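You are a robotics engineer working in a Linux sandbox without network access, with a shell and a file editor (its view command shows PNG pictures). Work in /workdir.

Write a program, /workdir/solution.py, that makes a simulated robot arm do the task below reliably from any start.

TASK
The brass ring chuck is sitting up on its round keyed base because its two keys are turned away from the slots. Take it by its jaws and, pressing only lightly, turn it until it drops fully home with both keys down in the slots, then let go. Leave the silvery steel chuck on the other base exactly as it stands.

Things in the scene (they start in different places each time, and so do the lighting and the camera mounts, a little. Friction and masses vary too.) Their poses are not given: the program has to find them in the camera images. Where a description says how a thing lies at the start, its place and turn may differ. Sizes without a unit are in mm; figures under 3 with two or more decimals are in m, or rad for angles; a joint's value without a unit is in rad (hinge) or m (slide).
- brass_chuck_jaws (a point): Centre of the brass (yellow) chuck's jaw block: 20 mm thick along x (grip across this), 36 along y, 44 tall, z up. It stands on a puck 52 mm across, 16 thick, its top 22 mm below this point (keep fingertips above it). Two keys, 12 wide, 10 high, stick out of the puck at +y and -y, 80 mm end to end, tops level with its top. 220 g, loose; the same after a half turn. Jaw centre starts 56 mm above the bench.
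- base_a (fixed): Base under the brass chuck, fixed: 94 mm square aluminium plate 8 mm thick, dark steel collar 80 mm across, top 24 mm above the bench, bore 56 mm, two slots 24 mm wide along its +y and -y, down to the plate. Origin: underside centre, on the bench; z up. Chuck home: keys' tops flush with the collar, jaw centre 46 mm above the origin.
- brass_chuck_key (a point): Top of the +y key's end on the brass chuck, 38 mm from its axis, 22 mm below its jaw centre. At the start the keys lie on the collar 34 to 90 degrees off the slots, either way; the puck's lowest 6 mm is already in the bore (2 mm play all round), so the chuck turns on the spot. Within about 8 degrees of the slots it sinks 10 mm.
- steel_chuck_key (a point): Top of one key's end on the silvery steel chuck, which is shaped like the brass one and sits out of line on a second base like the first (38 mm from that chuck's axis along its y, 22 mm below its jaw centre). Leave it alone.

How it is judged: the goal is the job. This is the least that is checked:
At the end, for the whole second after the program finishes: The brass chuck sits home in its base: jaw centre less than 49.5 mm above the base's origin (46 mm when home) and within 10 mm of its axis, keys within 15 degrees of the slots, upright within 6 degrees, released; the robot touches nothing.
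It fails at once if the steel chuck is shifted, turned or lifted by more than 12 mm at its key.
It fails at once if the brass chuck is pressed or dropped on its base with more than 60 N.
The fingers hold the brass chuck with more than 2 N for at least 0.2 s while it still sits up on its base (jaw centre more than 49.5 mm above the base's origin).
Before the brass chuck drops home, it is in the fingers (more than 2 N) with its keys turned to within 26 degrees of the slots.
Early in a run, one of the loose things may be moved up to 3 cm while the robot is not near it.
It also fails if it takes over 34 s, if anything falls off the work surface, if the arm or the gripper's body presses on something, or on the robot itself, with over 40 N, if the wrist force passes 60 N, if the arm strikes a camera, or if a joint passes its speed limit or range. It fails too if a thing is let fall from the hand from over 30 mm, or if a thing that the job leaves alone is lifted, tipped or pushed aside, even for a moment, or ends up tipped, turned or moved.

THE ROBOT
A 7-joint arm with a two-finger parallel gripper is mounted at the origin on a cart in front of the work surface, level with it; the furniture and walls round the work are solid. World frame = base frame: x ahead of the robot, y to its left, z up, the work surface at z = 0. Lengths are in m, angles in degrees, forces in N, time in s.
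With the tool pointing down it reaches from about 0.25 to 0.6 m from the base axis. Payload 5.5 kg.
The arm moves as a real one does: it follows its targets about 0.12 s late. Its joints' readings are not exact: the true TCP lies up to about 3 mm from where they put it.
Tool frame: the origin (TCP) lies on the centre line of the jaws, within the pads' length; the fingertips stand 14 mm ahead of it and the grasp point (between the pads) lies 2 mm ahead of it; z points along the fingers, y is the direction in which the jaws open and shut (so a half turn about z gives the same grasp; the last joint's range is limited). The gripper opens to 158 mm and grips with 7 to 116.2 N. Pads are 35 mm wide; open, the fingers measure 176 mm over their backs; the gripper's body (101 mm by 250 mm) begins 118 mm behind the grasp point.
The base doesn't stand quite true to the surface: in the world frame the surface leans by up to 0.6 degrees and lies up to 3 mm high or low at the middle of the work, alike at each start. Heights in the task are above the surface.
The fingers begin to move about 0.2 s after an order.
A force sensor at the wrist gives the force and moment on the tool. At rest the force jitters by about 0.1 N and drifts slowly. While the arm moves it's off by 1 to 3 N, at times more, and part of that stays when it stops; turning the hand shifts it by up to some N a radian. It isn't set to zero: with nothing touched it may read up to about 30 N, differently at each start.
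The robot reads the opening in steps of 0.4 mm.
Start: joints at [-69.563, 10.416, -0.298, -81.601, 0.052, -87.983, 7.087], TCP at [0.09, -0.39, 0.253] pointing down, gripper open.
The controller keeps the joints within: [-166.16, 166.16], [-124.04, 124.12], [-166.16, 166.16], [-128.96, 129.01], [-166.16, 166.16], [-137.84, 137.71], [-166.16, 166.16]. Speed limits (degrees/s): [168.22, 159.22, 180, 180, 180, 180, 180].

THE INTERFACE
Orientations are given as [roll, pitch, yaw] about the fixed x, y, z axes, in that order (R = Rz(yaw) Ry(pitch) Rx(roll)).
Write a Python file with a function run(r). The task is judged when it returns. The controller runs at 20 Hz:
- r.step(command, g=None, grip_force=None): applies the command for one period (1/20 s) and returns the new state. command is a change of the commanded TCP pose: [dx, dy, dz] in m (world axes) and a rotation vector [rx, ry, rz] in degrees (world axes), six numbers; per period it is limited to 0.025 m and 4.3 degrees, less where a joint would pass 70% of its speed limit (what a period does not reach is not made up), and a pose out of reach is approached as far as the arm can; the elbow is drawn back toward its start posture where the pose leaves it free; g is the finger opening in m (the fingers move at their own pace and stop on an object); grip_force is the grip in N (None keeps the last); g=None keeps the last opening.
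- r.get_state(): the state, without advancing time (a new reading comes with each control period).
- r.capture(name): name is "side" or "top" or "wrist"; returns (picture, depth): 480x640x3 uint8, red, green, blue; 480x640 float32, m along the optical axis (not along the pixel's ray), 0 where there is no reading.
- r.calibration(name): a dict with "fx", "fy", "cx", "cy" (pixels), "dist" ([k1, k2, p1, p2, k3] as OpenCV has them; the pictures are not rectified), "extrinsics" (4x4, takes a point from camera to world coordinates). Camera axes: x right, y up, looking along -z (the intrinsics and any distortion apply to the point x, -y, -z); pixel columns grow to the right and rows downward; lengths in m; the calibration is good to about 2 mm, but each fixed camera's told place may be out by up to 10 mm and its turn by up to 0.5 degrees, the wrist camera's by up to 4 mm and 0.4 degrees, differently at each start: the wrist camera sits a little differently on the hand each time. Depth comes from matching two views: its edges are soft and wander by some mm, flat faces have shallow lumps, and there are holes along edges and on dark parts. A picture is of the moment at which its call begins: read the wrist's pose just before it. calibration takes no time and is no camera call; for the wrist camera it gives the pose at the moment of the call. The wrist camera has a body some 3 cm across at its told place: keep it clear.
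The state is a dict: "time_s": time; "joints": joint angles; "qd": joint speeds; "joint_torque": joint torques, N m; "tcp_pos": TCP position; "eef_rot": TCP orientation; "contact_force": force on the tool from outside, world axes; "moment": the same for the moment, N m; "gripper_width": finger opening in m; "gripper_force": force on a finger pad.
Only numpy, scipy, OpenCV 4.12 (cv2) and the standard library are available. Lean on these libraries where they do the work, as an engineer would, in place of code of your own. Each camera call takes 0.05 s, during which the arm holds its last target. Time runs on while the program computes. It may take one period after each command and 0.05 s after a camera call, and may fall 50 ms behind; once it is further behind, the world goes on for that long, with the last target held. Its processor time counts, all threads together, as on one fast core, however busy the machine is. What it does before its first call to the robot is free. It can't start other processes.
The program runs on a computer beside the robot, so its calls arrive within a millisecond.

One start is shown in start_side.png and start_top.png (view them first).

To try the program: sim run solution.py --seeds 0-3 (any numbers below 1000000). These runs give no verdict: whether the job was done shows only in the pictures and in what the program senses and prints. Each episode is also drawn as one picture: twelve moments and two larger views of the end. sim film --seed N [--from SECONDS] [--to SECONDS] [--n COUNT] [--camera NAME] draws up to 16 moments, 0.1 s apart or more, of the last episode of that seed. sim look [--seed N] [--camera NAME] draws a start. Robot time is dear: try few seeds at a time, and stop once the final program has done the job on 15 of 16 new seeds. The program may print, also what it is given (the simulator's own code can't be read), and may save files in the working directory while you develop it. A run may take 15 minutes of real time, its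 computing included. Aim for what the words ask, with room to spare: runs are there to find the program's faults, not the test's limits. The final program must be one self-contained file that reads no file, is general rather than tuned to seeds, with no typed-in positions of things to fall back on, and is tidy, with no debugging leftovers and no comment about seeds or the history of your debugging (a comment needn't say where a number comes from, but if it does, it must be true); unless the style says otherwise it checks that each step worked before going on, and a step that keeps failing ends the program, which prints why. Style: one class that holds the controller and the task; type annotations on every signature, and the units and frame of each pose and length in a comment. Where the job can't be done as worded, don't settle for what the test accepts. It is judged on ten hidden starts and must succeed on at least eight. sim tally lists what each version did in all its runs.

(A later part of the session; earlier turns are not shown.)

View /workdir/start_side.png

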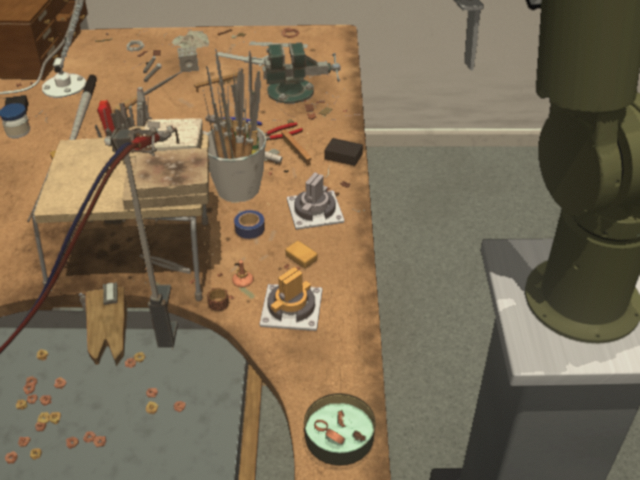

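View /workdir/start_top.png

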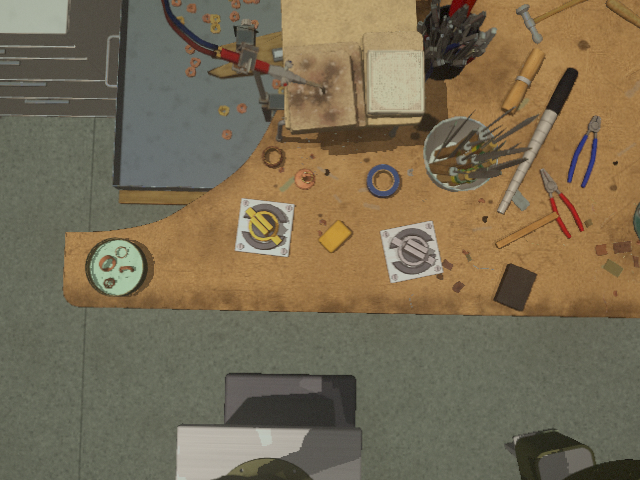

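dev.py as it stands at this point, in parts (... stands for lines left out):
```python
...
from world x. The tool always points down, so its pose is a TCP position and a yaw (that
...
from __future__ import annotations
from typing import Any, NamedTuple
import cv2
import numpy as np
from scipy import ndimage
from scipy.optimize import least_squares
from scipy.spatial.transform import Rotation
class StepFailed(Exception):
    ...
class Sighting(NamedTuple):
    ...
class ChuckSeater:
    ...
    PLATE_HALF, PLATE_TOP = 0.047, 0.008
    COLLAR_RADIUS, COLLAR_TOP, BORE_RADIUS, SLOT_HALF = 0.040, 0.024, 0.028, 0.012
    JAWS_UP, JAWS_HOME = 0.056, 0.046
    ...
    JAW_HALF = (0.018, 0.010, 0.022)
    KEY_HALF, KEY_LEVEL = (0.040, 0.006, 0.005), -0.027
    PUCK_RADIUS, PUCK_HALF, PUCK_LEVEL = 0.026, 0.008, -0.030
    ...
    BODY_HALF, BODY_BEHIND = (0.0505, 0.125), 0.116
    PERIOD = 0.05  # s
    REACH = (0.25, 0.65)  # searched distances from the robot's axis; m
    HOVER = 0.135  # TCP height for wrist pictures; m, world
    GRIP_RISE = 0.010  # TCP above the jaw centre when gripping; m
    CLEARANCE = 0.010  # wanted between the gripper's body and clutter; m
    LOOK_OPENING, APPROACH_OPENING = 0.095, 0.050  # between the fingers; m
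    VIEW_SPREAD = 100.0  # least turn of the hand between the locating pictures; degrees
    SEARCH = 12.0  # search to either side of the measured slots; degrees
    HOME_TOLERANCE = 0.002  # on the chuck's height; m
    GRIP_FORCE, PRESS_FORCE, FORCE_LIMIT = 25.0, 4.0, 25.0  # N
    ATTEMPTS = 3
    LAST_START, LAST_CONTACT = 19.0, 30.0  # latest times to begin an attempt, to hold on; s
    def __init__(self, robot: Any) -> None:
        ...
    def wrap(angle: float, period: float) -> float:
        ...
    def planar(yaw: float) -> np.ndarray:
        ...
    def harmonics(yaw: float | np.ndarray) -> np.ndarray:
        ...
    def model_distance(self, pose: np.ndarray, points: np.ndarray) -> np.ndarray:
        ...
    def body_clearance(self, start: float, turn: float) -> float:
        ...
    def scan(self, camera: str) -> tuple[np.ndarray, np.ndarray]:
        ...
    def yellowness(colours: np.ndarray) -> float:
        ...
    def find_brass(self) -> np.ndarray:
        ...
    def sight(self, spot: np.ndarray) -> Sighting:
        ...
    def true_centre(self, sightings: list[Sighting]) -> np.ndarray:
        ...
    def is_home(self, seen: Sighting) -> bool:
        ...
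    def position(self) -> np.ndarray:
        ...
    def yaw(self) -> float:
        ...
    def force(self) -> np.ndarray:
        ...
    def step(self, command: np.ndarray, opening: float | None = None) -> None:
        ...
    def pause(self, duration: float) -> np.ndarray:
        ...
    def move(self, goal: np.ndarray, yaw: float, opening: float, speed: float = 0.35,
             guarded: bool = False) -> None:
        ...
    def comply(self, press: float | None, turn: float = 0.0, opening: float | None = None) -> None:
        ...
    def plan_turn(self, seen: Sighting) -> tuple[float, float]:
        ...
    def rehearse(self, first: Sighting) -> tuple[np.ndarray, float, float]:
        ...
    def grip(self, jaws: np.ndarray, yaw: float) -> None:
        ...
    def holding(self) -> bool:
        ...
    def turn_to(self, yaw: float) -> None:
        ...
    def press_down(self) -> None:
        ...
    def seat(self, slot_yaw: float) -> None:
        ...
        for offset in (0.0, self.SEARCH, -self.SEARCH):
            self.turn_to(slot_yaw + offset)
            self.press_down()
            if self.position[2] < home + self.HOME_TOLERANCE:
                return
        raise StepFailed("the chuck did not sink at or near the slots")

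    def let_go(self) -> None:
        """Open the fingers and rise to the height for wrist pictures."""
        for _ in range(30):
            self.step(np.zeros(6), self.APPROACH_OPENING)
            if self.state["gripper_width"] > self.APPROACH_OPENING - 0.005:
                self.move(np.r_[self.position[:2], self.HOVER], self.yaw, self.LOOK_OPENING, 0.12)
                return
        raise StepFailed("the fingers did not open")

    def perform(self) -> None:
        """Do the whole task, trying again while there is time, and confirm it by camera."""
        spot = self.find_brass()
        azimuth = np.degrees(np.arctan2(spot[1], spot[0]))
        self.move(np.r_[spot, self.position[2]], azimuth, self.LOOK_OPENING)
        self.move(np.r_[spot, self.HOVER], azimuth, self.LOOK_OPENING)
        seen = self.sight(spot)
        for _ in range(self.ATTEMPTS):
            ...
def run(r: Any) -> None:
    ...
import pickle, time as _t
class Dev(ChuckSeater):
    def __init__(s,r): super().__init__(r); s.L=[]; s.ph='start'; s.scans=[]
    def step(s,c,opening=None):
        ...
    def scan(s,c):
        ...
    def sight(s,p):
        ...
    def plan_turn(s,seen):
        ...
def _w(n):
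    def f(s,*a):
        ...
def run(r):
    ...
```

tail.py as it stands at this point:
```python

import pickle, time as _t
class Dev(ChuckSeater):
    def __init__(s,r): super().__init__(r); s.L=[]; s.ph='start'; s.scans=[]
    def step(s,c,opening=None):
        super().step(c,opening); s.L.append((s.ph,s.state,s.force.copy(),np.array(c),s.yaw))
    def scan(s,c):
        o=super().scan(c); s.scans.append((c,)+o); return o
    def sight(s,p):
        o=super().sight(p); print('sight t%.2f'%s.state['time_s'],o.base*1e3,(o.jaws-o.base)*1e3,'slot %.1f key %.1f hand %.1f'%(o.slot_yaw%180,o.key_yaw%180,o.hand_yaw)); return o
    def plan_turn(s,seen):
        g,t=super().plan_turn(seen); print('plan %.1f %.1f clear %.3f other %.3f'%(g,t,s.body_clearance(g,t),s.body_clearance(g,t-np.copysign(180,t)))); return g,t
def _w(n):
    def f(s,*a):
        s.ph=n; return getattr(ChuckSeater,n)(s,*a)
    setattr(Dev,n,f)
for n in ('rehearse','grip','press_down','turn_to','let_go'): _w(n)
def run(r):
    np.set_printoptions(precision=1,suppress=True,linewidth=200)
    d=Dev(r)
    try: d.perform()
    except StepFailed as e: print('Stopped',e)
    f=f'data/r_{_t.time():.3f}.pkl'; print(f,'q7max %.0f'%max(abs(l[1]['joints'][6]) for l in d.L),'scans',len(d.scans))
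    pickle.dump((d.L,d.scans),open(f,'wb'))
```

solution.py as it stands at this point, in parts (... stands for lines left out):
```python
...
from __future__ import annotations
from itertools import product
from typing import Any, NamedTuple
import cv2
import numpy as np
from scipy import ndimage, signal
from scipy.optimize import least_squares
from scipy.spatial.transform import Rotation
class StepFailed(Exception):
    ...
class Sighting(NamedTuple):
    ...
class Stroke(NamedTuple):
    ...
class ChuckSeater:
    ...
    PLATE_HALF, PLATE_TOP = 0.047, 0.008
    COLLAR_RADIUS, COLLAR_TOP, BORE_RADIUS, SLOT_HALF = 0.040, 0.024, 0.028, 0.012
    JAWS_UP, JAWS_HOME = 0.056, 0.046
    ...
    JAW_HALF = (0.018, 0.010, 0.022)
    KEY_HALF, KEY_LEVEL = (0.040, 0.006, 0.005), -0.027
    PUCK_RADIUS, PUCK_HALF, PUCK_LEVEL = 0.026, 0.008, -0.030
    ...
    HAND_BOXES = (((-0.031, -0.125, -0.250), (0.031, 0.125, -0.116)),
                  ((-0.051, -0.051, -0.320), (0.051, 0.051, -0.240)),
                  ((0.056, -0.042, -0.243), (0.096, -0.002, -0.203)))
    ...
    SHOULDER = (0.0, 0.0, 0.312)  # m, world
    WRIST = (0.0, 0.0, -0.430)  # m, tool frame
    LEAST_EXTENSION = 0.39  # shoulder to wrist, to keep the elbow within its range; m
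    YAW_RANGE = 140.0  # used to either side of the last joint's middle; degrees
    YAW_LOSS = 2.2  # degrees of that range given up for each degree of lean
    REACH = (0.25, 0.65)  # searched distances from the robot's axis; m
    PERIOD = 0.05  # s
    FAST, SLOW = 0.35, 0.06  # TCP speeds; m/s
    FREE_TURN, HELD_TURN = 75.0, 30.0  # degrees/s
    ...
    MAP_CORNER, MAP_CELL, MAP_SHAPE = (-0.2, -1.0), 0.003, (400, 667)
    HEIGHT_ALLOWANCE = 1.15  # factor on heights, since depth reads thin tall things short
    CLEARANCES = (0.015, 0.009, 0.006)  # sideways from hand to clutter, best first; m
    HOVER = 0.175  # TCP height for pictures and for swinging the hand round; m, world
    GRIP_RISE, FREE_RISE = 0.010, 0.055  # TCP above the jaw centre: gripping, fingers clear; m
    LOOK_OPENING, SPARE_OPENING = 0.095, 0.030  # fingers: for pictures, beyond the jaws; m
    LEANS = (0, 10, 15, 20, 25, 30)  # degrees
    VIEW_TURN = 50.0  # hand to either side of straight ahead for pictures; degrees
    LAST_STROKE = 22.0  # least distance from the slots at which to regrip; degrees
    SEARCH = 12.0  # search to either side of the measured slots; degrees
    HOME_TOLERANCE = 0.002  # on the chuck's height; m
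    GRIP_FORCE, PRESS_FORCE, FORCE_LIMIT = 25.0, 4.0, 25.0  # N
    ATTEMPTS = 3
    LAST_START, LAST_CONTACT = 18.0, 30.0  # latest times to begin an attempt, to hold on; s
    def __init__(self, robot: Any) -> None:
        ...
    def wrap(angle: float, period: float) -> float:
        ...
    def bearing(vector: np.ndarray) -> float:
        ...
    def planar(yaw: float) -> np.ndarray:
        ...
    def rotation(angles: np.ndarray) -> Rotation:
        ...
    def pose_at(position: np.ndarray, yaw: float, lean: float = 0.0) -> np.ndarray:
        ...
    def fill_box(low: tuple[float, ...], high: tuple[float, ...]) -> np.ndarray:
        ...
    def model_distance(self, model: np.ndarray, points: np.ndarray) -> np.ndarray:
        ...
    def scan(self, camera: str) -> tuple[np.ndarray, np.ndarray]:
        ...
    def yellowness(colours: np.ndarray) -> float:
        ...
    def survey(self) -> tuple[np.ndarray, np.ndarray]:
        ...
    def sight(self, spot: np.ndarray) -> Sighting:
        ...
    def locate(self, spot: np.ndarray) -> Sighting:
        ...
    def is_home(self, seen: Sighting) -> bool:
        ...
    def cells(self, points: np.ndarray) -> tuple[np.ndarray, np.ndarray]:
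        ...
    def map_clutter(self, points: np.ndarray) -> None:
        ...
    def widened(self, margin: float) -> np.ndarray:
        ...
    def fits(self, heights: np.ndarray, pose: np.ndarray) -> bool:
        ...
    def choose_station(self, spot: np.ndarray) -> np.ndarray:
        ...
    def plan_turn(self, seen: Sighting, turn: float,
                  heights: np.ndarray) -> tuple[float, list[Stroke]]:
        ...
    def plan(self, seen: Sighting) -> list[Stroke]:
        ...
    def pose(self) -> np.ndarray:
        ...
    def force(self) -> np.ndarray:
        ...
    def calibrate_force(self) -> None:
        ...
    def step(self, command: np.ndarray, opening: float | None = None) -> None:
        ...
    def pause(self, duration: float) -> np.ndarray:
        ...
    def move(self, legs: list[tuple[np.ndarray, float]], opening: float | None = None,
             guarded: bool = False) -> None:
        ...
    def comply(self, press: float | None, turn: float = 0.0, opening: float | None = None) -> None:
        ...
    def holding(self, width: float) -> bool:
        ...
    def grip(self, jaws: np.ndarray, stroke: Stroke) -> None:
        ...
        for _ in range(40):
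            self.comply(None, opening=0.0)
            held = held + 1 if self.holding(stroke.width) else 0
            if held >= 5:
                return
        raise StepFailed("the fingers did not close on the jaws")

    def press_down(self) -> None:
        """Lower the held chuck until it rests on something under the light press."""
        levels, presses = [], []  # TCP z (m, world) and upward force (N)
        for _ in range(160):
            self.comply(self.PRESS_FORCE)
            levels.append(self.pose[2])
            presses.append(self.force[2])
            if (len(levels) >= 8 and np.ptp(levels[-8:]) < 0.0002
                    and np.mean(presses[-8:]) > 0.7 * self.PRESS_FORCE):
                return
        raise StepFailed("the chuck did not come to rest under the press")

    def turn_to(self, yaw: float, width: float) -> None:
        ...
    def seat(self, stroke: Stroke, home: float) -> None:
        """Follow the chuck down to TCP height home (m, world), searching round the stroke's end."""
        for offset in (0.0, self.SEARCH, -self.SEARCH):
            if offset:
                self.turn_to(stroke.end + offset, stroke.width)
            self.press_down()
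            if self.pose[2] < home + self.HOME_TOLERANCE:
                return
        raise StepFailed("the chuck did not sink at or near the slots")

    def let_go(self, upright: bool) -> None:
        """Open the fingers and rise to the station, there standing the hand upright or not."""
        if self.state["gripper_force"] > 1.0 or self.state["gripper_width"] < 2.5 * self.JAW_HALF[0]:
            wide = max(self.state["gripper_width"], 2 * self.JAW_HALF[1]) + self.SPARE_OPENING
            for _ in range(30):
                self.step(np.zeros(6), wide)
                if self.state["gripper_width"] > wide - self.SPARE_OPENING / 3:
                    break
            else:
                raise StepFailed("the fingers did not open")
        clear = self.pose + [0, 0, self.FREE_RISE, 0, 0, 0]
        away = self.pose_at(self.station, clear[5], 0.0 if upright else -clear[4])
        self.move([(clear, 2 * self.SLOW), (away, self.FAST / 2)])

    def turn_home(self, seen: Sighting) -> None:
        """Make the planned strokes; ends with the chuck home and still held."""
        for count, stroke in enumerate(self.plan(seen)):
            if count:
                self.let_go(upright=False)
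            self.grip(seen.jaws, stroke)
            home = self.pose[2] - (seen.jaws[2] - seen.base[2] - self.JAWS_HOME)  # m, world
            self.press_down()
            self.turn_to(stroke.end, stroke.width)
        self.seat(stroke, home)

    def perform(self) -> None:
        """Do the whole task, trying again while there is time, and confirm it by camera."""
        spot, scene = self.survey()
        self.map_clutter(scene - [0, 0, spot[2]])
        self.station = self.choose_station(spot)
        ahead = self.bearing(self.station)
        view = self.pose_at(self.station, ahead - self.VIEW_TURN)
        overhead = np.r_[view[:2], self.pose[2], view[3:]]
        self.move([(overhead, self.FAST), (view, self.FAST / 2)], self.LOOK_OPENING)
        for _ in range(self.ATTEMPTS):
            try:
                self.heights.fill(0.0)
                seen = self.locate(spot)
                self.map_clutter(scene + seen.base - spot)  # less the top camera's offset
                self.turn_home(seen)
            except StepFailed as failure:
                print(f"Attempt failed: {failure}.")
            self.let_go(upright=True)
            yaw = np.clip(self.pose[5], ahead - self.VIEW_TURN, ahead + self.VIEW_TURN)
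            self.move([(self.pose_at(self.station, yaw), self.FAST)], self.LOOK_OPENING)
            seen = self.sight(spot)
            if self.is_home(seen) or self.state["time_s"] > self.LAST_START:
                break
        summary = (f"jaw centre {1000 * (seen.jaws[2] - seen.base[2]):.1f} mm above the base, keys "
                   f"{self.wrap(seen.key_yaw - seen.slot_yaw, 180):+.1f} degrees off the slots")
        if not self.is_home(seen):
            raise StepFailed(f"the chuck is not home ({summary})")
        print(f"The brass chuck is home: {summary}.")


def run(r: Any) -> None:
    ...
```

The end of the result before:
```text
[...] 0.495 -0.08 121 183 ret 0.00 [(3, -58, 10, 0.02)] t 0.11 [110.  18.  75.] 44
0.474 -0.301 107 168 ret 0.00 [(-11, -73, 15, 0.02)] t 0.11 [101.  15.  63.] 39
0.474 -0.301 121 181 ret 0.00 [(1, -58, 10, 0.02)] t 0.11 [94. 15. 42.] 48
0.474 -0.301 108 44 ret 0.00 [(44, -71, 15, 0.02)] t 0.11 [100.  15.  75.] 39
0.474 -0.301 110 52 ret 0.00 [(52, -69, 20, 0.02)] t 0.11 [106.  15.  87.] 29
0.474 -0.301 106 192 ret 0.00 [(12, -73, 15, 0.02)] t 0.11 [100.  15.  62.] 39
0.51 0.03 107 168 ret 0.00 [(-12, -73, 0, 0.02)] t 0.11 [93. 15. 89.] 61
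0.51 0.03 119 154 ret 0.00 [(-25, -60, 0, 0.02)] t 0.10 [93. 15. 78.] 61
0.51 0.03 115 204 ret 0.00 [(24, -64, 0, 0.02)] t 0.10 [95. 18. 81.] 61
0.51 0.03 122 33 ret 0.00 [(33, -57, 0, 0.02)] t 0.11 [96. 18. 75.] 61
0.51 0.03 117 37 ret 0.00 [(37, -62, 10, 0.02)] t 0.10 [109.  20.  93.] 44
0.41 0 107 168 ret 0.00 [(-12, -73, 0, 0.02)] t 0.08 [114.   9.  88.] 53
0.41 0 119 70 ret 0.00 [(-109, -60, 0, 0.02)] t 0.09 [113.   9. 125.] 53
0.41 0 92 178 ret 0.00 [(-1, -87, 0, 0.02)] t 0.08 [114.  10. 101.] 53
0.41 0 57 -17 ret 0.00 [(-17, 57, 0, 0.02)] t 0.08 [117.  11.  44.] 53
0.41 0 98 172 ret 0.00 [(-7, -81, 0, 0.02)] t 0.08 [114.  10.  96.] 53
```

```bash
cd /workdir; python3 - <<'E'
s=open('solution.py').read()
a=s.index('    def let_go('); b=s.index('    def turn_home(')
s=s[:a]+'''    def let_go(self) -> None:
        """Open the fingers, rise clear of the jaws and go back to the station."""
        wide = min(self.state["gripper_width"] + self.SPARE_OPENING, self.LOOK_OPENING)
        for _ in range(30):
            self.step(np.zeros(6), wide)
            if self.state["gripper_width"] > wide - self.SPARE_OPENING / 3:
                clear = self.pose + [0, 0, self.FREE_RISE, 0, 0, 0]
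                self.move([(clear, 2 * self.SLOW), (np.r_[self.station, clear[3:]], self.FAST / 2)])
                return
        raise StepFailed("the fingers did not open")

'''+s[b:]
s=s.replace('let_go(upright=False)','let_go()').replace('let_go(upright=True)','let_go()')
open('solution.py','w').write(s)
E
cat > tail.py <<'E'

import pickle, time as _t
class Dev(ChuckSeater):
    def __init__(s,r): super().__init__(r); s.L=[]; s.ph='start'; s.scans=[]
    def step(s,c,opening=None):
        super().step(c,opening); s.L.append((s.ph,s.state,s.force.copy(),np.array(c),s.pose[5]))
    def scan(s,c):
        o=super().scan(c); s.scans.append((c,)+o); return o
    def sight(s,p):
        o=super().sight(p); print('sight t%.2f'%s.state['time_s'],o.base*1e3,(o.jaws-o.base)*1e3,'slot %.1f key %.1f'%(o.slot_yaw%180,o.key_yaw%180)); return o
    def widened(s,m): s.m=m; return super().widened(m)
    def plan(s,seen):
        p=super().plan(seen); print('plan',[(int(x.start),int(x.end),x.lean,x.width) for x in p],'margin',s.m,'station',s.station*1e3); return p
def _w(n):
    def f(s,*a):
        s.ph=n; return getattr(ChuckSeater,n)(s,*a)
    setattr(Dev,n,f)
for n in ('grip','press_down','turn_to','let_go'): _w(n)
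def run(r):
    np.set_printoptions(precision=1,suppress=True,linewidth=200)
    d=Dev(r)
    try: d.perform()
    except StepFailed as e: print('Stopped',e)
    f=f'data/r_{_t.time():.3f}.pkl'; print(f,'qmax',np.abs([l[1]['joints'] for l in d.L]).max(0),'scans',len(d.scans))
    pickle.dump((d.L,d.scans),open(f,'wb'))
E
cat solution.py tail.py > dev.py; for s in 37 12; do sim run dev.py --seeds $s; done
```

```text
seed 37: ran (33.16 s, 1.01 s of it while the program computed)
  peaks (forces smoothed over 0.04 s; joint_speed as a share of its limit): {'wrist_N': 10.43, 'joint_speed': 0.7}
  printed:
    sight t2.60 [ 553.1 -127.2   -6.4] [ 0.3  0.3 56. ] slot 106.3 key 167.3
    sight t4.72 [ 552.4 -128.1   -6.1] [-0.3  0.3 55.8] slot 106.4 key 167.6
    plan [(-12, -39, 25, 0.02), (50, 16, 25, 0.036)] margin 0.009 station [ 530.  -112.9  175. ]
    Attempt failed: the arm did not reach its target.
    sight t17.67 [ 551.9 -128.3   -6.4] [ 0.8  0.  55.8] slot 106.5 key 140.7
    sight t17.67 [ 552.1 -128.1   -6.4] [ 0.1  0.4 55.7] slot 106.5 key 140.3
    sight t19.90 [ 552.8 -127.8   -6.7] [ 0.7  0.9 55.9] slot 106.3 key 141.5
    plan [(-39, -41, 30, 0.02), (48, 16, 25, 0.036)] margin 0.015 station [ 530.  -112.9  175. ]
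    Attempt failed: the arm did not reach its target.
    sight t31.67 [ 552.  -128.4   -6.4] [-0.6 -0.9 55.8] slot 106.2 key 138.5
    Stopped the chuck is not home (jaw centre 55.8 mm above the base, keys +32.3 degrees off the slots)
    data/r_1799216399.680.pkl qmax [ 69.6  36.4  29.3 112.   28.2  95.   78.5] scans 7
seed 37 drawn, picture: /workdir/pics/film_12_37.png
1 run
seed 12: ran (24.25 s, 0.45 s of it while the program computed)
  peaks (forces smoothed over 0.04 s; joint_speed as a share of its limit): {'wrist_N': 11.87, 'joint_speed': 0.45}
  printed:
    sight t2.45 [ 521.1 -218.    -2.4] [ 0.1 -0.6 55.9] slot 64.8 key 112.2
    sight t4.56 [ 519.7 -217.5   -2.4] [ 0.9 -0.6 55.9] slot 64.9 key 111.4
    plan [(21, 6, 30, 0.036), (6, -25, 10, 0.036)] margin 0.015 station [ 515.3 -209.9  175. ]
    sight t22.77 [ 520.3 -217.9   -2.7] [ 1.5 -0.4 46. ] slot 65.3 key 65.3
    The brass chuck is home: jaw centre 46.0 mm above the base, keys +0.1 degrees off the slots.
    data/r_1799216419.431.pkl qmax [ 69.6  34.4  27.3 105.4  35.1  96.8  80.7] scans 4
seed 12 drawn, picture: /workdir/pics/film_13_12.png
1 run
```

```bash
cd /workdir; python3 - <<'E'
import pickle,numpy as np
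np.set_printoptions(precision=1,suppress=True,linewidth=220,floatmode='fixed',sign=' ')
L,_=pickle.load(open('data/r_1799216399.680.pkl','rb'))
for ph,s,f,c,y in L[85:320:3]: print('%-10s %.2f'%(ph,s['time_s']),s['tcp_pos']*1e3,s['eef_rot'],s['joints'],f,'%.1f'%(s['gripper_width']*1e3))
L,_=pickle.load(open('data/r_1799216419.431.pkl','rb'))
print()
for ph,s,f,c,y in L[120:400:4]: print('%-10s %.2f'%(ph,s['time_s']),s['tcp_pos']*1e3,s['eef_rot'],f,'%.1f'%(s['gripper_width']*1e3))
E
```

```text
start      4.53 [ 531.4 -113.1  174.8] [-180.0   -0.1   37.2] [-23.5  27.7  27.3 -71.1 -12.3 -84.0 -34.8] [ 1.3 -0.6 -5.5] 94.9
start      4.67 [ 531.0 -113.2  175.0] [-180.0   -0.0   37.9] [-22.8  27.8  26.3 -70.8 -11.9 -84.0 -35.8] [ 1.6 -0.5 -5.3] 94.9
grip       5.22 [ 530.6 -112.7  174.8] [-179.9   -0.0   38.0] [-22.0  28.0  25.0 -70.3 -11.4 -84.1 -36.3] [ 1.9 -0.6 -5.4] 94.9
grip       5.37 [ 531.0 -112.7  173.9] [-179.8   -0.7   36.5] [-21.7  27.8  23.8 -70.7 -10.3 -83.2 -35.7] [ 2.2 -0.9 -5.1] 90.8
grip       5.52 [ 530.9 -111.4  172.6] [-179.8   -3.6   30.6] [-21.8  25.7  20.8 -73.8  -6.8 -79.1 -32.5] [ 2.1 -0.6 -6.0] 64.0
grip       5.67 [ 530.5 -113.7  174.1] [180.0  -8.1  21.5] [-21.6  21.9  16.7 -79.6  -2.5 -72.2 -27.3] [-0.6 -1.4 -5.2] 50.6
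grip       5.82 [ 530.4 -115.1  175.1] [179.9 -12.8  11.9] [-20.0  17.7  12.4 -86.5   0.6 -64.2 -20.6] [-0.6 -0.3 -5.7] 49.8
grip       5.97 [ 530.2 -115.5  175.4] [179.8 -17.5   2.3] [-16.4  13.5   8.3 -94.0   1.5 -55.4 -11.6] [-1.5 -0.2 -5.9] 49.8
grip       6.12 [ 529.8 -115.2  176.2] [179.9 -21.9  -6.5] [ -10.9    9.9    4.5 -101.4   -1.2  -46.8    0.6] [-3.8  0.2 -7.0] 49.8
grip       6.27 [ 530.1 -111.5  177.2] [-180.0  -24.6  -11.2] [  -6.3    8.1    2.2 -105.7   -4.8  -41.9    9.8] [-3.2  1.2 -6.3] 49.8
grip       6.42 [ 530.3 -111.6  176.4] [-179.9  -25.0  -12.3] [  -5.1    8.0    1.3 -106.4   -5.6  -40.9   12.0] [-2.3  0.9 -5.7] 49.8
grip       6.57 [ 529.2 -113.8  174.8] [-180.0  -24.9  -12.6] [  -4.8    8.2    0.8 -106.5   -5.7  -40.8   12.1] [ 0.9 -0.4  0.3] 49.8
grip       6.72 [ 529.6 -114.2  173.3] [180.0 -24.9 -12.6] [  -4.4    8.5    0.3 -106.5   -5.6  -40.5   12.1] [ 0.4 -0.6  1.3] 49.8
grip       6.87 [ 535.4 -115.7  165.0] [-180.0  -25.3  -12.5] [  -4.1    9.8   -0.2 -106.7   -5.5  -38.6   11.8] [ 0.9 -0.1  2.1] 49.8
grip       7.02 [ 541.9 -119.2  142.7] [-180.0  -25.1  -12.4] [  -4.2   12.6   -0.7 -107.5   -5.3  -35.1   11.3] [ 1.6 -0.5  0.3] 49.8
grip       7.17 [ 548.5 -123.8  118.7] [180.0 -24.9 -12.4] [  -4.4   15.7   -1.1 -108.2   -5.1  -31.5   10.8] [ 2.1  0.2 -0.4] 49.8
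grip       7.32 [ 551.8 -127.0  100.8] [179.9 -24.8 -12.5] [  -4.5   18.0   -1.6 -108.7   -4.9  -28.8   10.4] [ 1.1  0.1  0.1] 49.8
grip       7.47 [ 553.0 -128.0   92.2] [179.9 -25.0 -12.5] [  -4.1   19.0   -2.2 -109.2   -4.6  -27.1   10.2] [ 1.6 -0.3  0.4] 49.8
grip       7.62 [ 553.7 -127.5   84.9] [180.0 -25.1 -12.5] [  -3.6   19.9   -2.7 -109.7   -4.3  -25.6   10.0] [ 1.0 -0.1  0.3] 49.8
grip       7.77 [ 553.4 -127.4   75.9] [180.0 -25.0 -12.5] [  -3.2   21.0   -3.2 -110.2   -4.0  -24.1    9.8] [ 1.5 -0.4  0.2] 49.8
grip       7.92 [ 553.1 -127.4   67.1] [180.0 -25.0 -12.5] [  -2.8   22.0   -3.8 -110.6   -3.6  -22.7    9.5] [ 1.3 -0.2  0.5] 49.8
grip       8.07 [ 552.8 -127.4   60.6] [179.9 -24.9 -12.5] [  -2.5   22.8   -4.2 -110.8   -3.1  -21.7    9.2] [ 1.9 -0.3 -0.2] 49.8
grip       8.22 [ 552.4 -127.4   58.8] [179.9 -24.9 -12.5] [  -2.2   23.1   -4.6 -110.8   -2.7  -21.4    8.8] [ 1.4 -0.3 -0.1] 49.8
grip       8.37 [ 552.5 -127.4   59.1] [180.0 -25.0 -12.5] [  -1.9   23.2   -4.9 -110.7   -2.3  -21.4    8.5] [ 1.0 -0.2 -0.0] 49.8
grip       8.52 [ 553.3 -127.5   59.4] [180.0 -25.0 -12.5] [  -1.6   23.3   -5.2 -110.5   -1.9  -21.4    8.1] [ 1.2 -0.7 -0.1] 49.8
grip       8.67 [ 553.3 -127.5   59.3] [180.0 -25.0 -12.5] [  -1.4   23.4   -5.6 -110.4   -1.6  -21.5    7.8] [ 0.4  0.0  0.2] 49.8
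grip       8.82 [ 553.2 -127.5   59.3] [180.0 -25.0 -12.5] [  -1.2   23.5   -5.8 -110.2   -1.2  -21.5    7.5] [ 0.2  0.2  0.0] 49.8
grip       8.97 [ 553.2 -127.5   59.2] [180.0 -25.0 -12.5] [  -0.9   23.6   -6.1 -110.1   -0.9  -21.6    7.2] [ 0.0  0.1 -0.1] 42.0
grip       9.12 [ 553.1 -127.5   59.2] [180.0 -25.0 -12.5] [  -0.7   23.7   -6.4 -110.0   -0.5  -21.6    6.9] [ 0.1  0.2 -0.4] 32.0
grip       9.27 [ 553.1 -127.5   59.2] [180.0 -25.0 -12.5] [  -0.5   23.8   -6.6 -109.9   -0.2  -21.7    6.6] [ 0.3  0.3 -0.2] 21.9
grip       9.42 [ 553.1 -127.5   59.2] [180.0 -25.0 -12.5] [  -0.4   23.9   -6.9 -109.8    0.1  -21.7    6.4] [ 0.5  0.4 -0.4] 20.1
press_down 9.57 [ 553.1 -127.5   59.2] [180.0 -25.0 -12.5] [  -0.2   23.9   -7.1 -109.6    0.3  -21.7    6.1] [ 0.6  0.2 -0.2] 20.1
press_down 9.72 [ 553.2 -127.5   59.2] [179.9 -25.0 -12.5] [  -0.0   24.0   -7.3 -109.6    0.6  -21.7    5.9] [-0.6  0.4  3.3] 20.1
press_down 9.87 [ 553.4 -127.6   59.2] [179.9 -25.0 -12.5] [   0.1   24.1   -7.5 -109.5    0.9  -21.7    5.7] [-0.9  0.6  5.4] 20.1
turn_to    10.02 [ 553.4 -127.7   59.2] [179.9 -25.0 -12.5] [   0.4   24.2   -7.8 -109.4    1.1  -21.8    5.6] [ 0.7  0.8  1.4] 20.1
turn_to    10.17 [ 552.8 -128.6   59.2] [-179.9  -25.0  -14.2] [   2.1   24.7   -9.4 -109.1    1.0  -21.8    7.8] [ 0.6 -0.3  1.7] 20.1
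turn_to    10.32 [ 552.9 -128.6   59.1] [-179.9  -25.0  -17.6] [   6.5   26.1  -13.1 -108.3    0.3  -21.8   13.3] [-0.0 -0.2  2.7] 20.1
turn_to    10.47 [ 553.7 -127.4   59.1] [-180.0  -25.0  -21.8] [  11.7   28.2  -17.4 -107.0   -0.3  -22.2   20.0] [ 0.5  0.1  7.5] 20.1
turn_to    10.62 [ 553.7 -127.0   59.0] [-180.0  -25.0  -26.2] [  16.2   30.3  -21.1 -105.6   -0.6  -23.1   26.6] [ 0.4 -0.7  5.7] 20.1
turn_to    10.77 [ 553.4 -126.8   59.0] [180.0 -25.0 -30.7] [  20.0   32.5  -24.3 -104.0   -0.7  -24.4   32.8] [-0.4 -0.6  3.6] 20.1
turn_to    10.92 [ 553.4 -126.8   58.9] [179.9 -25.0 -35.1] [  23.1   34.6  -26.9 -102.3   -0.7  -26.0   38.7] [-0.4 -0.3  5.7] 20.1
turn_to    11.07 [ 553.8 -126.6   58.9] [179.9 -25.0 -38.0] [  24.8   36.1  -28.3 -101.0   -0.8  -27.3   42.8] [-0.0 -0.3  9.6] 20.1
turn_to    11.22 [ 553.3 -126.8   58.9] [179.9 -25.0 -39.2] [  25.2   36.4  -28.5 -100.7   -1.2  -27.8   44.4] [-0.0 -0.8  2.9] 20.1
let_go     11.37 [ 553.5 -126.6   59.2] [179.9 -25.0 -39.3] [  25.1   36.2  -28.2 -100.7   -1.7  -27.9   45.0] [ 0.4 -0.2 -2.5] 20.1
let_go     11.52 [ 553.2 -127.4   59.7] [179.9 -25.0 -39.4] [  24.8   36.0  -27.9 -100.8   -2.2  -27.9   45.4] [ 0.1 -0.4  0.6] 32.4
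let_go     11.67 [ 553.0 -127.6   59.7] [179.9 -25.0 -39.4] [  24.6   35.8  -27.6 -101.0   -2.7  -27.9   45.8] [ 0.2 -0.6 -0.1] 49.1
let_go     11.82 [ 552.7 -127.6   61.4] [179.9 -25.0 -39.4] [  24.4   35.5  -27.4 -101.0   -3.2  -28.2   46.1] [ 0.7 -0.6 -0.7] 50.2
let_go     11.97 [ 551.9 -127.8   71.5] [179.8 -24.9 -39.4] [  24.4   34.3  -27.3 -100.5   -3.9  -29.9   46.3] [ 0.1 -0.8 -1.0] 50.2
let_go     12.12 [ 553.2 -127.6   88.8] [180.0 -25.0 -39.5] [ 24.4  32.4 -27.2 -99.5  -4.7 -32.4  46.4] [-0.2 -0.5  0.3] 50.2
let_go     12.27 [ 552.7 -127.5  105.7] [-180.0  -25.0  -39.5] [ 24.4  30.6 -27.0 -98.4  -5.6 -35.1  46.5] [ 0.3 -1.1 -0.9] 50.2
let_go     12.42 [ 548.4 -125.5  124.2] [180.0 -25.0 -39.5] [ 25.0  28.4 -27.0 -97.6  -6.6 -38.1  47.0] [-0.2 -0.4  0.1] 50.2
let_go     12.57 [ 540.9 -120.3  146.4] [-180.0  -25.0  -39.5] [ 26.5  25.6 -27.4 -97.1  -7.9 -41.5  47.9] [ 0.1 -0.8  0.5] 50.2
let_go     12.72 [ 534.3 -114.8  166.8] [-179.8  -25.1  -39.5] [ 27.9  22.9 -27.6 -96.5  -9.1 -44.6  48.9] [-0.4  0.7  0.6] 50.2
let_go     12.87 [ 531.1 -113.0  175.3] [-179.8  -25.1  -39.5] [ 28.3  21.7 -27.3 -96.4 -10.0 -46.0  49.5] [-0.8 -0.5  0.7] 50.2
let_go     13.02 [ 531.0 -112.4  175.0] [180.0 -25.0 -39.4] [ 28.0  21.6 -26.7 -96.4 -10.5 -46.2  49.9] [ 0.0 -0.2 -0.1] 50.2
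grip       13.17 [ 530.2 -113.0  174.4] [179.9 -25.0 -39.4] [ 27.5  21.3 -26.1 -96.7 -11.0 -46.2  50.2] [ 0.5 -0.3  0.3] 50.2
grip       13.32 [ 529.7 -112.4  173.6] [179.7 -24.9 -37.4] [ 26.5  20.5 -25.1 -97.5 -11.2 -45.6  48.3] [ 0.1 -0.0 -0.8] 54.3
grip       13.47 [ 529.6 -110.8  172.8] [179.6 -24.7 -30.0] [ 22.7  17.7 -22.4 -99.8  -9.7 -43.3  38.4] [ 0.4  0.9  0.1] 65.5
grip       13.62 [ 529.5 -111.3  174.8] [179.9 -24.8 -19.9] [  15.3   14.2  -18.2 -101.6   -4.9  -41.4   21.5] [ 0.1 -0.1 -0.4] 65.8
grip       13.77 [ 528.8 -113.0  175.1] [180.0 -24.8 -10.0] [   7.0   12.4  -14.1 -101.7    2.0  -41.5    2.8] [-0.5  0.3 -0.4] 65.8
grip       13.92 [ 527.9 -113.4  174.5] [179.9 -24.7  -0.2] [  -1.3   12.1  -10.3 -100.2    9.4  -44.0  -16.1] [-0.9  0.3 -0.1] 65.8
grip       14.07 [ 528.0 -113.8  175.2] [179.9 -24.7  10.4] [ -9.6  13.0  -6.8 -97.2  16.2 -48.5 -34.8] [-0.3  0.5  0.1] 65.8
grip       14.22 [ 527.9 -114.8  175.1] [179.9 -24.7  21.5] [-17.3  15.2  -3.3 -93.1  20.9 -54.6 -51.4] [-0.6  0.7  0.4] 65.8
grip       14.37 [ 527.9 -115.0  174.9] [179.9 -24.6  32.6] [-23.4  18.3   0.2 -88.1  23.0 -61.2 -64.9] [ 0.2  0.4  0.2] 65.8
grip       14.52 [ 528.1 -115.2  173.7] [-179.9  -24.7   42.0] [-27.7  21.5   3.4 -83.3  23.3 -66.9 -74.3] [-0.2  1.1  0.3] 65.8
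grip       14.67 [ 527.9 -114.8  172.6] [-179.7  -24.8   46.0] [-29.4  23.0   5.0 -81.1  23.1 -69.4 -77.9] [-0.4  0.7 -0.4] 65.8
grip       14.82 [ 528.6 -113.4  174.5] [-179.9  -24.8   47.0] [-29.5  23.0   5.3 -80.8  23.0 -69.8 -78.5] [-0.1  1.1 -0.2] 65.8
let_go     14.97 [ 529.1 -112.5  175.2] [180.0 -24.9  47.2] [-29.5  22.9   5.5 -80.8  22.9 -69.8 -78.5] [-0.4  1.4  0.1] 65.8
let_go     15.12 [ 529.2 -112.7  175.2] [180.0 -24.9  47.2] [-29.6  22.9   5.6 -80.8  22.8 -69.8 -78.5] [-0.3  1.1  0.2] 70.3
let_go     15.27 [ 529.2 -113.1  175.1] [180.0 -24.9  47.2] [-29.8  22.9   5.8 -80.8  22.8 -69.8 -78.5] [-0.7  1.2 -0.1] 92.3
let_go     15.42 [ 529.0 -113.2  175.5] [-180.0  -24.9   47.1] [-29.9  22.8   5.9 -80.8  22.7 -69.9 -78.3] [-0.4  1.1 -1.2] 94.9
let_go     15.57 [ 528.5 -112.9  182.7] [-179.9  -24.8   47.1] [-30.0  22.5   6.2 -80.0  22.5 -71.0 -77.7] [-0.4  1.2 -1.4] 94.9
let_go     15.72 [ 529.1 -113.1  198.3] [-180.0  -24.9   47.1] [-30.2  21.8   6.5 -78.3  22.1 -73.1 -76.7] [ 0.1  1.2 -0.9] 94.9
let_go     15.87 [ 529.4 -113.3  214.5] [179.9 -24.9  47.2] [-30.5  21.1   6.9 -76.4  21.7 -75.3 -75.6] [-0.3  0.6  0.9] 94.9
let_go     16.02 [ 529.7 -113.5  220.2] [179.9 -24.9  47.2] [-30.6  20.9   7.1 -75.7  21.6 -76.0 -75.2] [-0.8  1.9  2.5] 94.9
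let_go     16.17 [ 530.0 -114.0  205.2] [179.8 -24.9  47.2] [-30.6  21.4   7.1 -77.6  21.8 -73.8 -76.1] [-0.0  1.1  0.0] 94.9
let_go     16.32 [ 529.3 -113.7  184.2] [-179.9  -24.8   47.1] [-30.5  22.3   6.9 -79.9  22.1 -71.1 -77.4] [-0.7  1.0 -1.6] 94.9
let_go     16.47 [ 529.3 -113.3  175.2] [-179.9  -24.8   47.0] [-30.5  22.8   6.8 -80.9  22.3 -69.8 -78.0] [-0.7  1.2 -1.2] 94.9
let_go     16.62 [ 529.7 -113.5  174.5] [-179.9  -24.8   47.1] [-30.5  22.8   6.8 -81.0  22.3 -69.6 -78.0] [-0.4  1.4 -0.1] 94.9

grip       6.53 [ 519.2 -217.0  116.3] [-179.9  -30.0   21.7] [ 1.6 -0.2 -1.0] 65.8
grip       6.72 [ 519.9 -218.3   98.9] [-179.9  -30.0   21.7] [ 1.8  0.1  0.6] 65.8
grip       6.92 [ 520.5 -218.7   88.7] [179.9 -30.1  21.8] [ 1.9  0.9  0.9] 65.8
grip       7.12 [ 520.2 -218.6   76.9] [180.0 -30.0  21.8] [ 1.3  0.4  0.7] 65.8
grip       7.33 [ 520.0 -218.4   66.5] [-180.0  -30.0   21.8] [ 1.4 -0.3  0.1] 65.8
grip       7.53 [ 519.8 -218.4   63.2] [-180.0  -30.0   21.7] [ 1.5 -0.0  0.3] 65.8
grip       7.72 [ 519.7 -218.5   63.1] [180.0 -30.0  21.8] [ 1.3  0.1  0.5] 65.8
grip       7.92 [ 520.0 -218.6   63.2] [180.0 -30.0  21.8] [-0.1  0.0  0.1] 65.8
grip       8.12 [ 520.1 -218.6   63.3] [180.0 -30.0  21.8] [-0.1  0.2 -0.1] 65.8
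grip       8.32 [ 520.1 -218.6   63.3] [180.0 -30.0  21.8] [ 0.1  0.1 -0.2] 54.7
grip       8.53 [ 520.1 -218.6   63.3] [-180.0  -30.0   21.8] [ 0.0  0.1  0.1] 41.3
grip       8.72 [ 520.1 -218.5   63.3] [-180.0  -30.0   21.8] [ 0.1  0.2 -0.0] 35.7
press_down 8.93 [ 520.1 -218.5   63.3] [-180.0  -30.0   21.8] [-0.4  0.3  0.8] 35.7
press_down 9.12 [ 520.3 -218.6   63.3] [180.0 -30.0  21.8] [-1.3  0.3  5.9] 35.7
turn_to    9.32 [ 520.2 -218.6   63.3] [180.0 -30.0  21.7] [-0.1 -0.3  3.4] 35.7
turn_to    9.53 [ 521.1 -219.3   63.3] [-180.0  -30.1   19.4] [ 0.7  0.4  8.2] 35.7
turn_to    9.72 [ 520.2 -219.1   63.4] [-180.0  -30.0   14.1] [ 0.5 -0.5 -1.6] 35.7
turn_to    9.93 [ 520.5 -218.0   63.4] [180.0 -30.0   9.1] [-0.1 -0.2 -1.0] 35.7
turn_to    10.12 [ 521.1 -217.8   63.4] [180.0 -30.1   7.3] [-0.0  1.8  7.9] 35.7
let_go     10.32 [ 521.2 -218.4   63.4] [180.0 -30.1   7.1] [ 0.7  1.8  7.7] 35.7
let_go     10.53 [ 520.2 -218.3   62.8] [-180.0  -30.0    7.0] [ 0.0 -0.3 -0.1] 62.9
let_go     10.72 [ 518.9 -218.6   63.9] [-179.9  -29.9    6.8] [-0.8 -0.8 -1.6] 65.8
let_go     10.93 [ 519.5 -218.7   80.3] [-179.9  -30.0    6.9] [-0.2  0.0 -0.4] 65.8
let_go     11.12 [ 520.4 -218.5  103.5] [180.0 -30.1   7.0] [ 0.5 -1.1  0.1] 65.8
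let_go     11.32 [ 518.8 -216.7  128.5] [-180.0  -30.0    6.9] [-0.1 -0.1 -1.2] 65.8
let_go     11.53 [ 516.9 -212.5  159.9] [179.9 -30.1   7.0] [ 0.1 -0.0  1.1] 65.8
let_go     11.72 [ 515.8 -210.4  175.2] [179.9 -30.2   7.1] [-0.4  0.4  1.2] 65.8
let_go     11.93 [ 514.8 -210.1  174.7] [-180.0  -30.0    7.0] [ 0.2  0.1 -0.0] 65.8
grip       12.12 [ 514.0 -211.7  175.2] [-180.0  -29.4    6.8] [-0.5 -0.0 -0.6] 65.8
grip       12.32 [ 514.0 -212.2  178.0] [-180.0  -22.4    6.8] [-1.2 -0.9  0.2] 65.8
grip       12.53 [ 516.7 -207.8  173.2] [-179.8  -12.4    7.3] [ 1.0  1.1 -0.2] 65.8
grip       12.72 [ 515.2 -209.3  172.7] [-179.9   -9.9    7.0] [-1.5 -0.0 -0.8] 65.8
grip       12.93 [ 515.6 -210.5  176.6] [179.9 -10.2   7.0] [-0.6  0.0  0.5] 65.8
grip       13.12 [ 517.0 -211.6  170.1] [179.9 -10.3   7.0] [-0.7  0.4  1.2] 65.8
grip       13.32 [ 518.6 -214.4  140.7] [179.9 -10.0   7.1] [ 0.6  0.5 -0.5] 65.8
grip       13.53 [ 519.7 -217.3  111.0] [-180.0   -9.9    7.0] [-0.2 -1.0 -0.8] 65.8
grip       13.72 [ 520.4 -218.1   96.5] [-180.0   -9.9    7.0] [-0.6 -0.8  0.4] 65.8
grip       13.93 [ 520.6 -218.1   85.6] [180.0 -10.0   7.0] [-0.6  0.5  0.9] 65.8
grip       14.12 [ 520.4 -218.0   73.9] [-180.0  -10.0    7.0] [ 0.3  0.3  0.2] 65.8
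grip       14.32 [ 520.0 -218.1   64.8] [-180.0   -9.9    7.0] [-0.5 -0.0 -0.5] 65.8
grip       14.53 [ 520.1 -218.4   63.2] [-180.0   -9.9    7.0] [-0.5 -0.1  0.1] 65.8
grip       14.72 [ 520.3 -217.8   62.9] [-179.9  -10.0    7.0] [ 0.1  0.1 -0.1] 65.8
grip       14.93 [ 520.2 -217.9   62.9] [-179.9   -9.9    7.0] [-0.1 -0.2  0.4] 65.8
grip       15.12 [ 520.3 -218.0   63.1] [-180.0  -10.0    7.0] [ 0.0 -0.2  0.0] 64.0
grip       15.32 [ 520.3 -218.0   63.2] [-180.0  -10.0    7.0] [-0.1 -0.3 -0.1] 51.3
grip       15.53 [ 520.3 -218.1   63.2] [-180.0  -10.0    7.0] [-0.2 -0.2 -0.1] 37.9
grip       15.72 [ 520.3 -218.1   63.2] [-180.0  -10.0    7.0] [ 0.2 -0.6 -0.1] 35.7
press_down 15.93 [ 520.4 -218.1   63.2] [-180.0  -10.0    7.0] [-0.7  0.3  2.9] 35.7
press_down 16.12 [ 520.4 -218.1   63.2] [-180.0  -10.0    7.0] [-1.3  0.3  5.5] 35.7
turn_to    16.32 [ 520.6 -218.2   63.2] [-179.9  -10.0    6.6] [-0.0  0.7  5.5] 35.7
turn_to    16.52 [ 520.3 -218.8   63.2] [-180.0  -10.0    3.4] [-0.1 -0.2  2.6] 35.7
turn_to    16.73 [ 520.2 -218.1   63.3] [-179.9  -10.0   -2.1] [ 0.9 -0.2 -2.4] 35.7
turn_to    16.93 [ 520.7 -218.2   63.2] [-180.0  -10.0   -7.9] [ 0.5 -0.2  1.6] 35.7
turn_to    17.12 [ 520.8 -218.2   62.9] [-180.0  -10.0  -13.8] [ 0.2 -0.2 -1.5] 35.7
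turn_to    17.32 [ 519.8 -217.8   61.7] [-179.9   -9.9  -19.7] [ 0.0  0.4 -2.8] 35.7
turn_to    17.52 [ 519.0 -217.1   60.2] [-180.0   -9.8  -24.0] [-0.0  0.4 -2.4] 35.7
press_down 17.73 [ 519.8 -217.9   60.1] [180.0  -9.9 -25.1] [-0.2 -0.4 -3.1] 35.7
press_down 17.93 [ 520.8 -218.2   59.5] [-180.0  -10.0  -25.2] [-0.3  0.0 -2.5] 35.7
press_down 18.12 [ 520.5 -218.2   58.9] [-180.0  -10.0  -25.2] [-0.2 -0.2 -2.8] 35.7
press_down 18.32 [ 520.4 -218.1   58.3] [-180.0  -10.0  -25.2] [-0.3  0.2 -2.8] 35.7
press_down 18.52 [ 520.3 -218.1   57.6] [-180.0  -10.0  -25.2] [-0.1  0.0 -2.6] 35.7
press_down 18.73 [ 520.3 -218.1   56.9] [-180.0  -10.0  -25.2] [ 0.2  0.1 -2.3] 35.7
press_down 18.93 [ 520.3 -218.1   56.3] [-180.0  -10.0  -25.2] [ 0.2 -0.2 -2.3] 35.7
press_down 19.12 [ 520.3 -218.1   55.7] [-180.0  -10.0  -25.2] [ 0.0  0.0 -2.3] 35.7
press_down 19.32 [ 520.3 -218.1   55.0] [-180.0  -10.0  -25.2] [ 0.2  0.5 -2.3] 35.7
press_down 19.52 [ 520.3 -218.1   54.4] [-180.0  -10.0  -25.2] [-0.0  0.1 -2.7] 35.7
press_down 19.73 [ 520.3 -218.1   53.7] [-180.0  -10.0  -25.2] [ 0.3  0.1 -2.6] 35.7
press_down 19.93 [ 520.5 -218.2   53.3] [-180.0  -10.0  -25.2] [-0.7  0.8  2.4] 35.7
press_down 20.12 [ 520.7 -218.3   53.3] [-180.0  -10.0  -25.2] [-1.0  1.0  5.8] 35.7
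let_go     20.32 [ 520.6 -218.3   53.3] [-180.0  -10.0  -25.2] [-0.6  0.7  5.6] 35.7
```

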